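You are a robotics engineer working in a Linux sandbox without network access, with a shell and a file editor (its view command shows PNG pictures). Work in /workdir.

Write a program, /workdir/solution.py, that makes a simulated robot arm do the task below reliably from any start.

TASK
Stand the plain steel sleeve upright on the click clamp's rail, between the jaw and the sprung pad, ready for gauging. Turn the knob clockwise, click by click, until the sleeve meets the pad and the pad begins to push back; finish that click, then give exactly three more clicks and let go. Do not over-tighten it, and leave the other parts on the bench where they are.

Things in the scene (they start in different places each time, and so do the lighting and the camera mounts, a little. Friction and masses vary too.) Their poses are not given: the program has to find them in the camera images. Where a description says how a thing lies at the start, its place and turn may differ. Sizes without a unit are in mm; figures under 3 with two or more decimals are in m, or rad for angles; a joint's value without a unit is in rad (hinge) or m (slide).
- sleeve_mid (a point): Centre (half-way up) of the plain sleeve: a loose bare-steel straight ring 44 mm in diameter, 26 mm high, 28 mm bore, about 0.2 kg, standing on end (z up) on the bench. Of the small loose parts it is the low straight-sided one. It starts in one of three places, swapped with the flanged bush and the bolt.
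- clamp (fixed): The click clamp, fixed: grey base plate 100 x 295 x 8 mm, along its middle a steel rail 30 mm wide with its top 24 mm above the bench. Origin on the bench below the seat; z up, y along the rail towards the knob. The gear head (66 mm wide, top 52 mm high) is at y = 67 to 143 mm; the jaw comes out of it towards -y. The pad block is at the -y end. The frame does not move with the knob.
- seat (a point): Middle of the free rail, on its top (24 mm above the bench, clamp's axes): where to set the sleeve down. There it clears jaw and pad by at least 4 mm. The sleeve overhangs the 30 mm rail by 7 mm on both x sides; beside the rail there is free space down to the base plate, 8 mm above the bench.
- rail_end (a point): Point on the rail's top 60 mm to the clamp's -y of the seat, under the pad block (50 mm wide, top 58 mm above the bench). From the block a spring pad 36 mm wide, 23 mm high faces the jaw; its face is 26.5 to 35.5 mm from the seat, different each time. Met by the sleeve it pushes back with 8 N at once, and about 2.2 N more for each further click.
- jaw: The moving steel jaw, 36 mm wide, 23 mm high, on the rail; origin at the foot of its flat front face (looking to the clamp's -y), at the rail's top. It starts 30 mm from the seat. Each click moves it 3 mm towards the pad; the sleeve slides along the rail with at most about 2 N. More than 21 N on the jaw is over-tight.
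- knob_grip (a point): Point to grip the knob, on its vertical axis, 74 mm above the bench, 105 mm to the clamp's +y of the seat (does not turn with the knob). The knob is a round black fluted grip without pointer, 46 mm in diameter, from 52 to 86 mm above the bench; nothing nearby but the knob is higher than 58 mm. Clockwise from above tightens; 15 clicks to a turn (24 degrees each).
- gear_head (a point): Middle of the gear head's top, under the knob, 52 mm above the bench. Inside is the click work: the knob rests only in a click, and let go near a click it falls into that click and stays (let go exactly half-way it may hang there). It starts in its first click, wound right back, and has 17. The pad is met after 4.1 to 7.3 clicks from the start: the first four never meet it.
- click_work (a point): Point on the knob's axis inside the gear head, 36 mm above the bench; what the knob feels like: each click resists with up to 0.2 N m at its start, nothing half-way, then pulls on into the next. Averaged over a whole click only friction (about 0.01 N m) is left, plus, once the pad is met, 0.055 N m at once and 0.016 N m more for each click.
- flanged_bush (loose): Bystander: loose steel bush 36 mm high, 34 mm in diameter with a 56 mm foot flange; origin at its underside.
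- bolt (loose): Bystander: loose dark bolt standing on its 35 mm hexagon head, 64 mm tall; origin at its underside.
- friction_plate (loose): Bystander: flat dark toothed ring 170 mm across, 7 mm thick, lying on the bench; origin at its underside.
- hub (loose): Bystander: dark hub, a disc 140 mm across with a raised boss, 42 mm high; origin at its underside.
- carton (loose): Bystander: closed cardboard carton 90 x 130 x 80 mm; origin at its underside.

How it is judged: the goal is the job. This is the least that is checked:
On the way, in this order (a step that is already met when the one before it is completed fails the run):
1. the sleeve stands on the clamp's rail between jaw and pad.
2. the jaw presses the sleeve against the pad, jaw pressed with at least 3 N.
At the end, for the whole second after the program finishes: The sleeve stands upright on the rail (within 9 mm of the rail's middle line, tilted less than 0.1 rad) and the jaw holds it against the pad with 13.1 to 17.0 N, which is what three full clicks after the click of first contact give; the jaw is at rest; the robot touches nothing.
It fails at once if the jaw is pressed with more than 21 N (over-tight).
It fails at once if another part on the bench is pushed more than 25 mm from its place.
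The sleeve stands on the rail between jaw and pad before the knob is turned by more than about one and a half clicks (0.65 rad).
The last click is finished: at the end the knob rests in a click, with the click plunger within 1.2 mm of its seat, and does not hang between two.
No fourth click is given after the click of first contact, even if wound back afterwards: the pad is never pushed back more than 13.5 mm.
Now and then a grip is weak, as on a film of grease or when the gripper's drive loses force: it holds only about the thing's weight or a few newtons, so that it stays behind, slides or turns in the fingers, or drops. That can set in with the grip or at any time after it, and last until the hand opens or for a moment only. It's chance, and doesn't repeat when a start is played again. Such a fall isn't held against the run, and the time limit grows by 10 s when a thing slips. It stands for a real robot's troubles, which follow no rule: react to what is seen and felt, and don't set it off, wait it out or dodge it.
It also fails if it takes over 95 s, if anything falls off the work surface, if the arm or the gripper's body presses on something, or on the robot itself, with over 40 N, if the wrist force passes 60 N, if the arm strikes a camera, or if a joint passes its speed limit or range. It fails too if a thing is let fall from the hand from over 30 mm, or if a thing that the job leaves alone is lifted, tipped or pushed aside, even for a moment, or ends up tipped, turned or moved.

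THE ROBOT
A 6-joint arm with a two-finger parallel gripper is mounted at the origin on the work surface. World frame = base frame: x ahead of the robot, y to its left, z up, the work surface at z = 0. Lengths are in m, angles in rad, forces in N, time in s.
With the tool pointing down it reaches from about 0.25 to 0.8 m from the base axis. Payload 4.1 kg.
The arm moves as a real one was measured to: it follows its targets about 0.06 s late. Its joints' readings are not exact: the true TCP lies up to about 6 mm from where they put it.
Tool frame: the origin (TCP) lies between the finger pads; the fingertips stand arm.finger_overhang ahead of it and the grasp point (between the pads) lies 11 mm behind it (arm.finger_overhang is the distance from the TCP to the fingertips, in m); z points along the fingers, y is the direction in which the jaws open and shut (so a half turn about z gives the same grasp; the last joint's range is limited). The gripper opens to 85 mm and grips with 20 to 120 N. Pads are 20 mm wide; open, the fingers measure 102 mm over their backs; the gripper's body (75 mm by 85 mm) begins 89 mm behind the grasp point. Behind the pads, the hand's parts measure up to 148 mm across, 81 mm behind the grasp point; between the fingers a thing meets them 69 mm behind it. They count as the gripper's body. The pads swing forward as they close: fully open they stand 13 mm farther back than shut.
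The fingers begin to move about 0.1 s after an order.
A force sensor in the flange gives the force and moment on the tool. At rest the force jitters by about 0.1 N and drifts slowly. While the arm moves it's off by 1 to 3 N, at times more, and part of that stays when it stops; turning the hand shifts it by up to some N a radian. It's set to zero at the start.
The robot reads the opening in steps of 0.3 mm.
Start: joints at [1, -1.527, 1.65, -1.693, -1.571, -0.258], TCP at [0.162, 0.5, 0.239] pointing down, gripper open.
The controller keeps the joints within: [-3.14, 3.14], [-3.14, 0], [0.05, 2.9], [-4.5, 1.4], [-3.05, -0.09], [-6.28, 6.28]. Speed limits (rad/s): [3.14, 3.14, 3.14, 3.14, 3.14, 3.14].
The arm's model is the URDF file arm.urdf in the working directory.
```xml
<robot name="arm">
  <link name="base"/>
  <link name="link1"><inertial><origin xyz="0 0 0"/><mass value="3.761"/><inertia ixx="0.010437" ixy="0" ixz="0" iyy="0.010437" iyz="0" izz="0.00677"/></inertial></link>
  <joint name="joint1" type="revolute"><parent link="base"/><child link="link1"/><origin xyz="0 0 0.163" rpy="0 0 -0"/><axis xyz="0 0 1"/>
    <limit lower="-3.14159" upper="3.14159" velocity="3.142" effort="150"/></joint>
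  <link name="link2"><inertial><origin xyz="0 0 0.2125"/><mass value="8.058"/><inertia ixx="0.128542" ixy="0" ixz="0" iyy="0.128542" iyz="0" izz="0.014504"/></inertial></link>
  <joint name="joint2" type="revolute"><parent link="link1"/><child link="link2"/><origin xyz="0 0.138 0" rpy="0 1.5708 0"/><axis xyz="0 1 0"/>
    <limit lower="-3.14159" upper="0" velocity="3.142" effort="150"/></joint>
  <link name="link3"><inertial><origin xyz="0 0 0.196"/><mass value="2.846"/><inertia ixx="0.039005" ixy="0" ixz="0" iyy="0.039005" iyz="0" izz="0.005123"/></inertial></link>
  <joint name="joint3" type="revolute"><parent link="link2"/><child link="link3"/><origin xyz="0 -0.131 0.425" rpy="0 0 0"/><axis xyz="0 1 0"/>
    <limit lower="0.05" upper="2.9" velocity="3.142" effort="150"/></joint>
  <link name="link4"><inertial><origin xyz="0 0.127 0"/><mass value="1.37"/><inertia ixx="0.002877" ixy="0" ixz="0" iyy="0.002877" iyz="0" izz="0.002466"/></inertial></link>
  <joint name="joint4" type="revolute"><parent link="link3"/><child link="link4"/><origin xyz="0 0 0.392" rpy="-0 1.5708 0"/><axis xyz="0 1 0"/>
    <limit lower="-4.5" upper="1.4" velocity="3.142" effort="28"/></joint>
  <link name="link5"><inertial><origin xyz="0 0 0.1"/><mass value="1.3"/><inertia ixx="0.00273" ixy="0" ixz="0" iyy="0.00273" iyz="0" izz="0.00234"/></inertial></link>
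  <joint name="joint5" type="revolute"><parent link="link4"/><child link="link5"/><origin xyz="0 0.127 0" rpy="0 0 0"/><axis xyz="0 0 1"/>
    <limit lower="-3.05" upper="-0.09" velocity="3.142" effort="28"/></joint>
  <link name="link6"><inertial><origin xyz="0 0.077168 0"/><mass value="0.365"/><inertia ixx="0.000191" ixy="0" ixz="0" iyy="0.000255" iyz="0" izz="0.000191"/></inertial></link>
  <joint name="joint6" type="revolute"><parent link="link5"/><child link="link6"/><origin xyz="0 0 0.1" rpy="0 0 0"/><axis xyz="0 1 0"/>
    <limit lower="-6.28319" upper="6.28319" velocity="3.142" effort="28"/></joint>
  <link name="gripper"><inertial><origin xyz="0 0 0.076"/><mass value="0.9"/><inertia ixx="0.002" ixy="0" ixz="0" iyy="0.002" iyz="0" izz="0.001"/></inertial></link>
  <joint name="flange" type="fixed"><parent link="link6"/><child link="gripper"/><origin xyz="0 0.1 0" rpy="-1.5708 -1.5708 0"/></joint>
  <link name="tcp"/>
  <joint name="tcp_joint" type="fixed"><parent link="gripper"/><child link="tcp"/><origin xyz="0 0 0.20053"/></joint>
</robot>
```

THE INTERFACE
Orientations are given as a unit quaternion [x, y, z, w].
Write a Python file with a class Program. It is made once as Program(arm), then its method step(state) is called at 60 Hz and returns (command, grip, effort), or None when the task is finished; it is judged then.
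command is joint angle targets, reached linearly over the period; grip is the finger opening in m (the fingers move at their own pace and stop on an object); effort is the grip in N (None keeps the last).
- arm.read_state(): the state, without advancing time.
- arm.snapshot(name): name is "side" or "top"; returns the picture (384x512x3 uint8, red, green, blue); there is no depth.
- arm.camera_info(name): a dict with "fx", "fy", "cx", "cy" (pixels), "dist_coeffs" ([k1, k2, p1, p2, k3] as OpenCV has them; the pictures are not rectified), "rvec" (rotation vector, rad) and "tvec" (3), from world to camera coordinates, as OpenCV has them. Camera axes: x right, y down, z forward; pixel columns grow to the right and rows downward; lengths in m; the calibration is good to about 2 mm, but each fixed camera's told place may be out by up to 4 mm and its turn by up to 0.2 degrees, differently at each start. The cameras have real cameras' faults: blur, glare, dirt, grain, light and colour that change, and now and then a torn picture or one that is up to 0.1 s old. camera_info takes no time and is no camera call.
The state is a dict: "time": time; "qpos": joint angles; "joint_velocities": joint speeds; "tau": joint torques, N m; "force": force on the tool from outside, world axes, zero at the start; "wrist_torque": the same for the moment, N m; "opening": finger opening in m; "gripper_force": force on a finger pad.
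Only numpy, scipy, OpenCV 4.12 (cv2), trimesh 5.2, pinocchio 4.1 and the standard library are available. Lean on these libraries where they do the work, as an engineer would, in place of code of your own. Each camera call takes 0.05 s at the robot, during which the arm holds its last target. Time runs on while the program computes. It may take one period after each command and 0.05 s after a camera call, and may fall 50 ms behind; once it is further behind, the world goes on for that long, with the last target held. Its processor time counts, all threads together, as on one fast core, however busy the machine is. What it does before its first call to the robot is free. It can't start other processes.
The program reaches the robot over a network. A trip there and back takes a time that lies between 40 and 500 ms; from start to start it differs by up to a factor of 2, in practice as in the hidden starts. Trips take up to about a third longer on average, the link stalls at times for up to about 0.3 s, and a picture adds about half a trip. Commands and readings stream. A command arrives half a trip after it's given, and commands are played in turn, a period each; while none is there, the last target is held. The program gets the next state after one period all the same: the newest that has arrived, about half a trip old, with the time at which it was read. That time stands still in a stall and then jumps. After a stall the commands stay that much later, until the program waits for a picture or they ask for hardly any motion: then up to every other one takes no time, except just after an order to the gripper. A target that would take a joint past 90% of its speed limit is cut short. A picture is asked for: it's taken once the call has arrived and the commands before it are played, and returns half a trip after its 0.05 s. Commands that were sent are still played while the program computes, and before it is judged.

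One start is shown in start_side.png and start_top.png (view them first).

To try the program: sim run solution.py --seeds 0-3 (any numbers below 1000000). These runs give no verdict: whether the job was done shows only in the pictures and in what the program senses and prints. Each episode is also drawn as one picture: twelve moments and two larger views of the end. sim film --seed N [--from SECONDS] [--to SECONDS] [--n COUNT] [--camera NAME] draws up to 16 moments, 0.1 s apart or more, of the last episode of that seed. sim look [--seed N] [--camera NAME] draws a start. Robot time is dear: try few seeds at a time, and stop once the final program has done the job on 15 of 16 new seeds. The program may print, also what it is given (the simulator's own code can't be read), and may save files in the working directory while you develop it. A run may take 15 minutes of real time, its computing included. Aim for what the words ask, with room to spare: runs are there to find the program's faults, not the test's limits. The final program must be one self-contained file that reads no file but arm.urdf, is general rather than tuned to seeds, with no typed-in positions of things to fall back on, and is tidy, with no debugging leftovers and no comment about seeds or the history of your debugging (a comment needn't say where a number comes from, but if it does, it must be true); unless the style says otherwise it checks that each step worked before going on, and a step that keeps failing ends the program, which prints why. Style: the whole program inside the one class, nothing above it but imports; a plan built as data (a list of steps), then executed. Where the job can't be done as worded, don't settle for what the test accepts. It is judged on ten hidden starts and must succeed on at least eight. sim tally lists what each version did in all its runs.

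View /workdir/start_side.png

View /workdir/start_top.png

```bash
cd /workdir; ls -la; sim --help; sim run --help; sim look --help; sim film --help; nproc; python3 -c "import cv2,pinocchio;print(cv2.__version__)"; python3 -c "import matplotlib"
```

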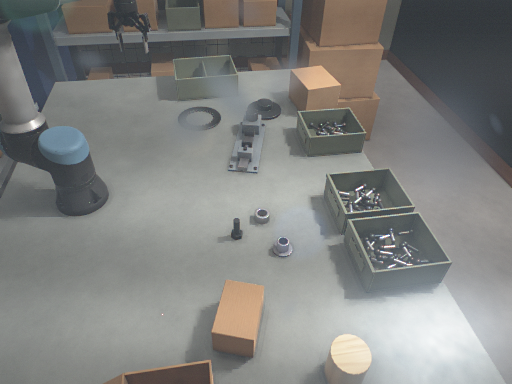

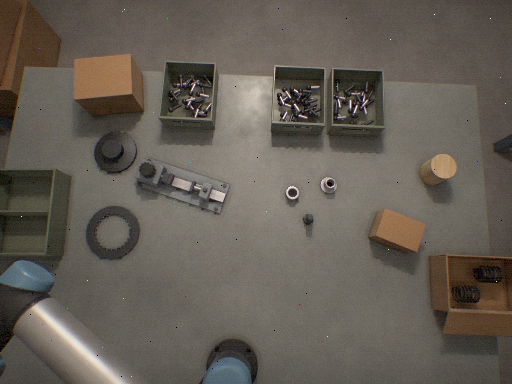

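```text
total 596
drwxr-xr-x  3 agent agent   4096 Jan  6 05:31 .
drwxr-xr-x 23 root  root    4096 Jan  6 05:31 ..
-rw-r--r--  1 agent agent   2854 Jan  1  1970 arm.urdf
drwxr-xr-x  2 agent agent   4096 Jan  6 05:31 pics
-rw-r--r--  1 agent agent 261229 Jan  1  1970 start_side.png
-rw-r--r--  1 agent agent 330429 Jan  1  1970 start_top.png
usage: sim [-h] {run,look,film,tally} ...

positional arguments:
  {run,look,film,tally}

options:
  -h, --help            show this help message and exit
usage: sim run [-h] [--seeds SEEDS] [--film] program

positional arguments:
  program

options:
  -h, --help     show this help message and exit
  --seeds SEEDS
  --film
usage: sim look [-h] [--seed SEED] [--camera CAMERA]

options:
  -h, --help       show this help message and exit
  --seed SEED
  --camera CAMERA
usage: sim film [-h] [--seed SEED] [--from START] [--to STOP] [--n N]
                [--camera CAMERA]

options:
  -h, --help       show this help message and exit
  --seed SEED
  --from START
  --to STOP
  --n N
  --camera CAMERA
4
4.12.0
Traceback (most recent call last):
  File "<string>", line 1, in <module>
    import matplotlib
ModuleNotFoundError: No module named 'matplotlib'
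```

```bash
cd /workdir; mkdir -p dev data; cat > dev/probe.py <<'E'
import numpy as np, cv2, pickle, time, os
class Program:
    def __init__(s, arm):
        s.arm=arm; s.n=0
        print([a for a in dir(arm) if not a.startswith('_')], arm.finger_overhang)
        st=arm.read_state(); print(st)
        d={'info':{n:arm.camera_info(n) for n in('top','side')},'top':[],'side':[]}
        for i in range(4):
            for n in('top','side'):
                d[n].append(arm.snapshot(n)); print(arm.read_state()['time'],end=' ')
        print(d['info'])
        k=len([f for f in os.listdir('/workdir/data') if f.startswith('p')])
        pickle.dump(d,open('/workdir/data/p%d_%d.pkl'%(k,int(abs(d['info']['top']['tvec'][0])*1e6)),'wb'))
    def step(s,st): return None
E
time sim run dev/probe.py --seeds 0-1; ls data pics; sim look --seed 3; sim tally
```

```text
seed 0: ran (2.38 s)
  peaks (forces smoothed over 0.04 s; joint_speed as a share of its limit): {'wrist_N': 0.02, 'joint_speed': 0.0}
  printed:
    ['Unreachable', 'camera_info', 'finger_overhang', 'read_state', 'snapshot'] 0.008
    {'time': 0.0, 'qpos': array([ 0.9999  , -1.527096,  1.649604, -1.6932  , -1.5708  , -0.258108]), 'joint_velocities': array([ 4.64683322e-04,  1.38228094e-05, -6.98144861e-05, -7.81830367e-04,
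            1.71351305e-04, -2.51971217e-04]), 'tau': array([ 2.02557070e-02, -2.46954361e+01, -2.29897041e+01, -2.55279968e+00,
           -1.17430434e-02,  9.85948321e-03]), 'force': array([0., 0., 0.]), 'wrist_torque': array([-3.96793458e-05, -5.58301072e-04,  3.37722125e-04]), 'gripper_force': 0.0, 'opening': 0.08527299999999999}
    0.1 0.2417 0.375 0.5167 0.65 0.7833 0.9167 1.05 {'top': {'fx': 370.9653333333333, 'fy': 371.09866666666665, 'cx': 257.036, 'cy': 191.57466666666667, 'dist_coeffs': array([ 8.700e-03, -5.664e-02, -3.500e-04,  8.000e-05,  3.764e-02]), 'rvec': array([ 2.0873353 , -2.13978072,  0.21775245]), 'tvec': array([-0.05934647,  0.51368685,  1.10925995])}, 'side': {'fx': 391.672, 'fy': 391.672, 'cx': 253.02800000000002, 'cy': 173.652, 'dist_coeffs': array([0., 0., 0., 0., 0.]), 'rvec': array([ 2.27816795, -0.15733885,  0.08296945]), 'tvec': array([-0.51652695,  0.05354433,  1.22285016])}}
seed 1: ran (2.62 s)
  peaks (forces smoothed over 0.04 s; joint_speed as a share of its limit): {'wrist_N': 0.02, 'joint_speed': 0.0}
  printed:
    ['Unreachable', 'camera_info', 'finger_overhang', 'read_state', 'snapshot'] 0.008
    {'time': 0.0, 'qpos': array([ 0.9999  , -1.527096,  1.649604, -1.6932  , -1.5708  , -0.258096]), 'joint_velocities': array([ 5.53915631e-05,  3.02344955e-04,  1.74803902e-05, -5.60132637e-04,
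            1.31028251e-03,  2.64460990e-04]), 'tau': array([ 2.55728422e-02, -2.47275887e+01, -2.29775685e+01, -2.54915835e+00,
            1.53518943e-02,  2.28850103e-02]), 'force': array([0., 0., 0.]), 'wrist_torque': array([0.00647103, 0.00431377, 0.00243835]), 'gripper_force': 0.0, 'opening': 0.08527299999999999}
    0.125 0.3 0.4667 0.625 0.7833 0.9417 1.1167 1.2833 {'top': {'fx': 370.9653333333333, 'fy': 371.09866666666665, 'cx': 257.036, 'cy': 191.57466666666667, 'dist_coeffs': array([ 8.700e-03, -5.664e-02, -3.500e-04,  8.000e-05,  3.764e-02]), 'rvec': array([ 2.0640695 , -2.15213507,  0.22123241]), 'tvec': array([-0.03989808,  0.51112242,  1.13194253])}, 'side': {'fx': 391.672, 'fy': 391.672, 'cx': 253.02800000000002, 'cy': 173.652, 'dist_coeffs': array([0., 0., 0., 0., 0.]), 'rvec': array([ 2.28621459, -0.19813327,  0.06142906]), 'tvec': array([-0.50877792,  0.0785323 ,  1.22357983])}}
2 run
data:
p0_59346.pkl
p1_39898.pkl

pics:
picture: /workdir/pics/look_1.png
version 1, dev/probe.py: 2 runs, on seeds 0-1; peak wrist force 0 N, highest fall 0 mm, largest shift of a thing to be left alone 0 mm
The program as it stands hasn't run.

real	0m5.710s
user	0m0.025s
sys	0m0.004s
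```

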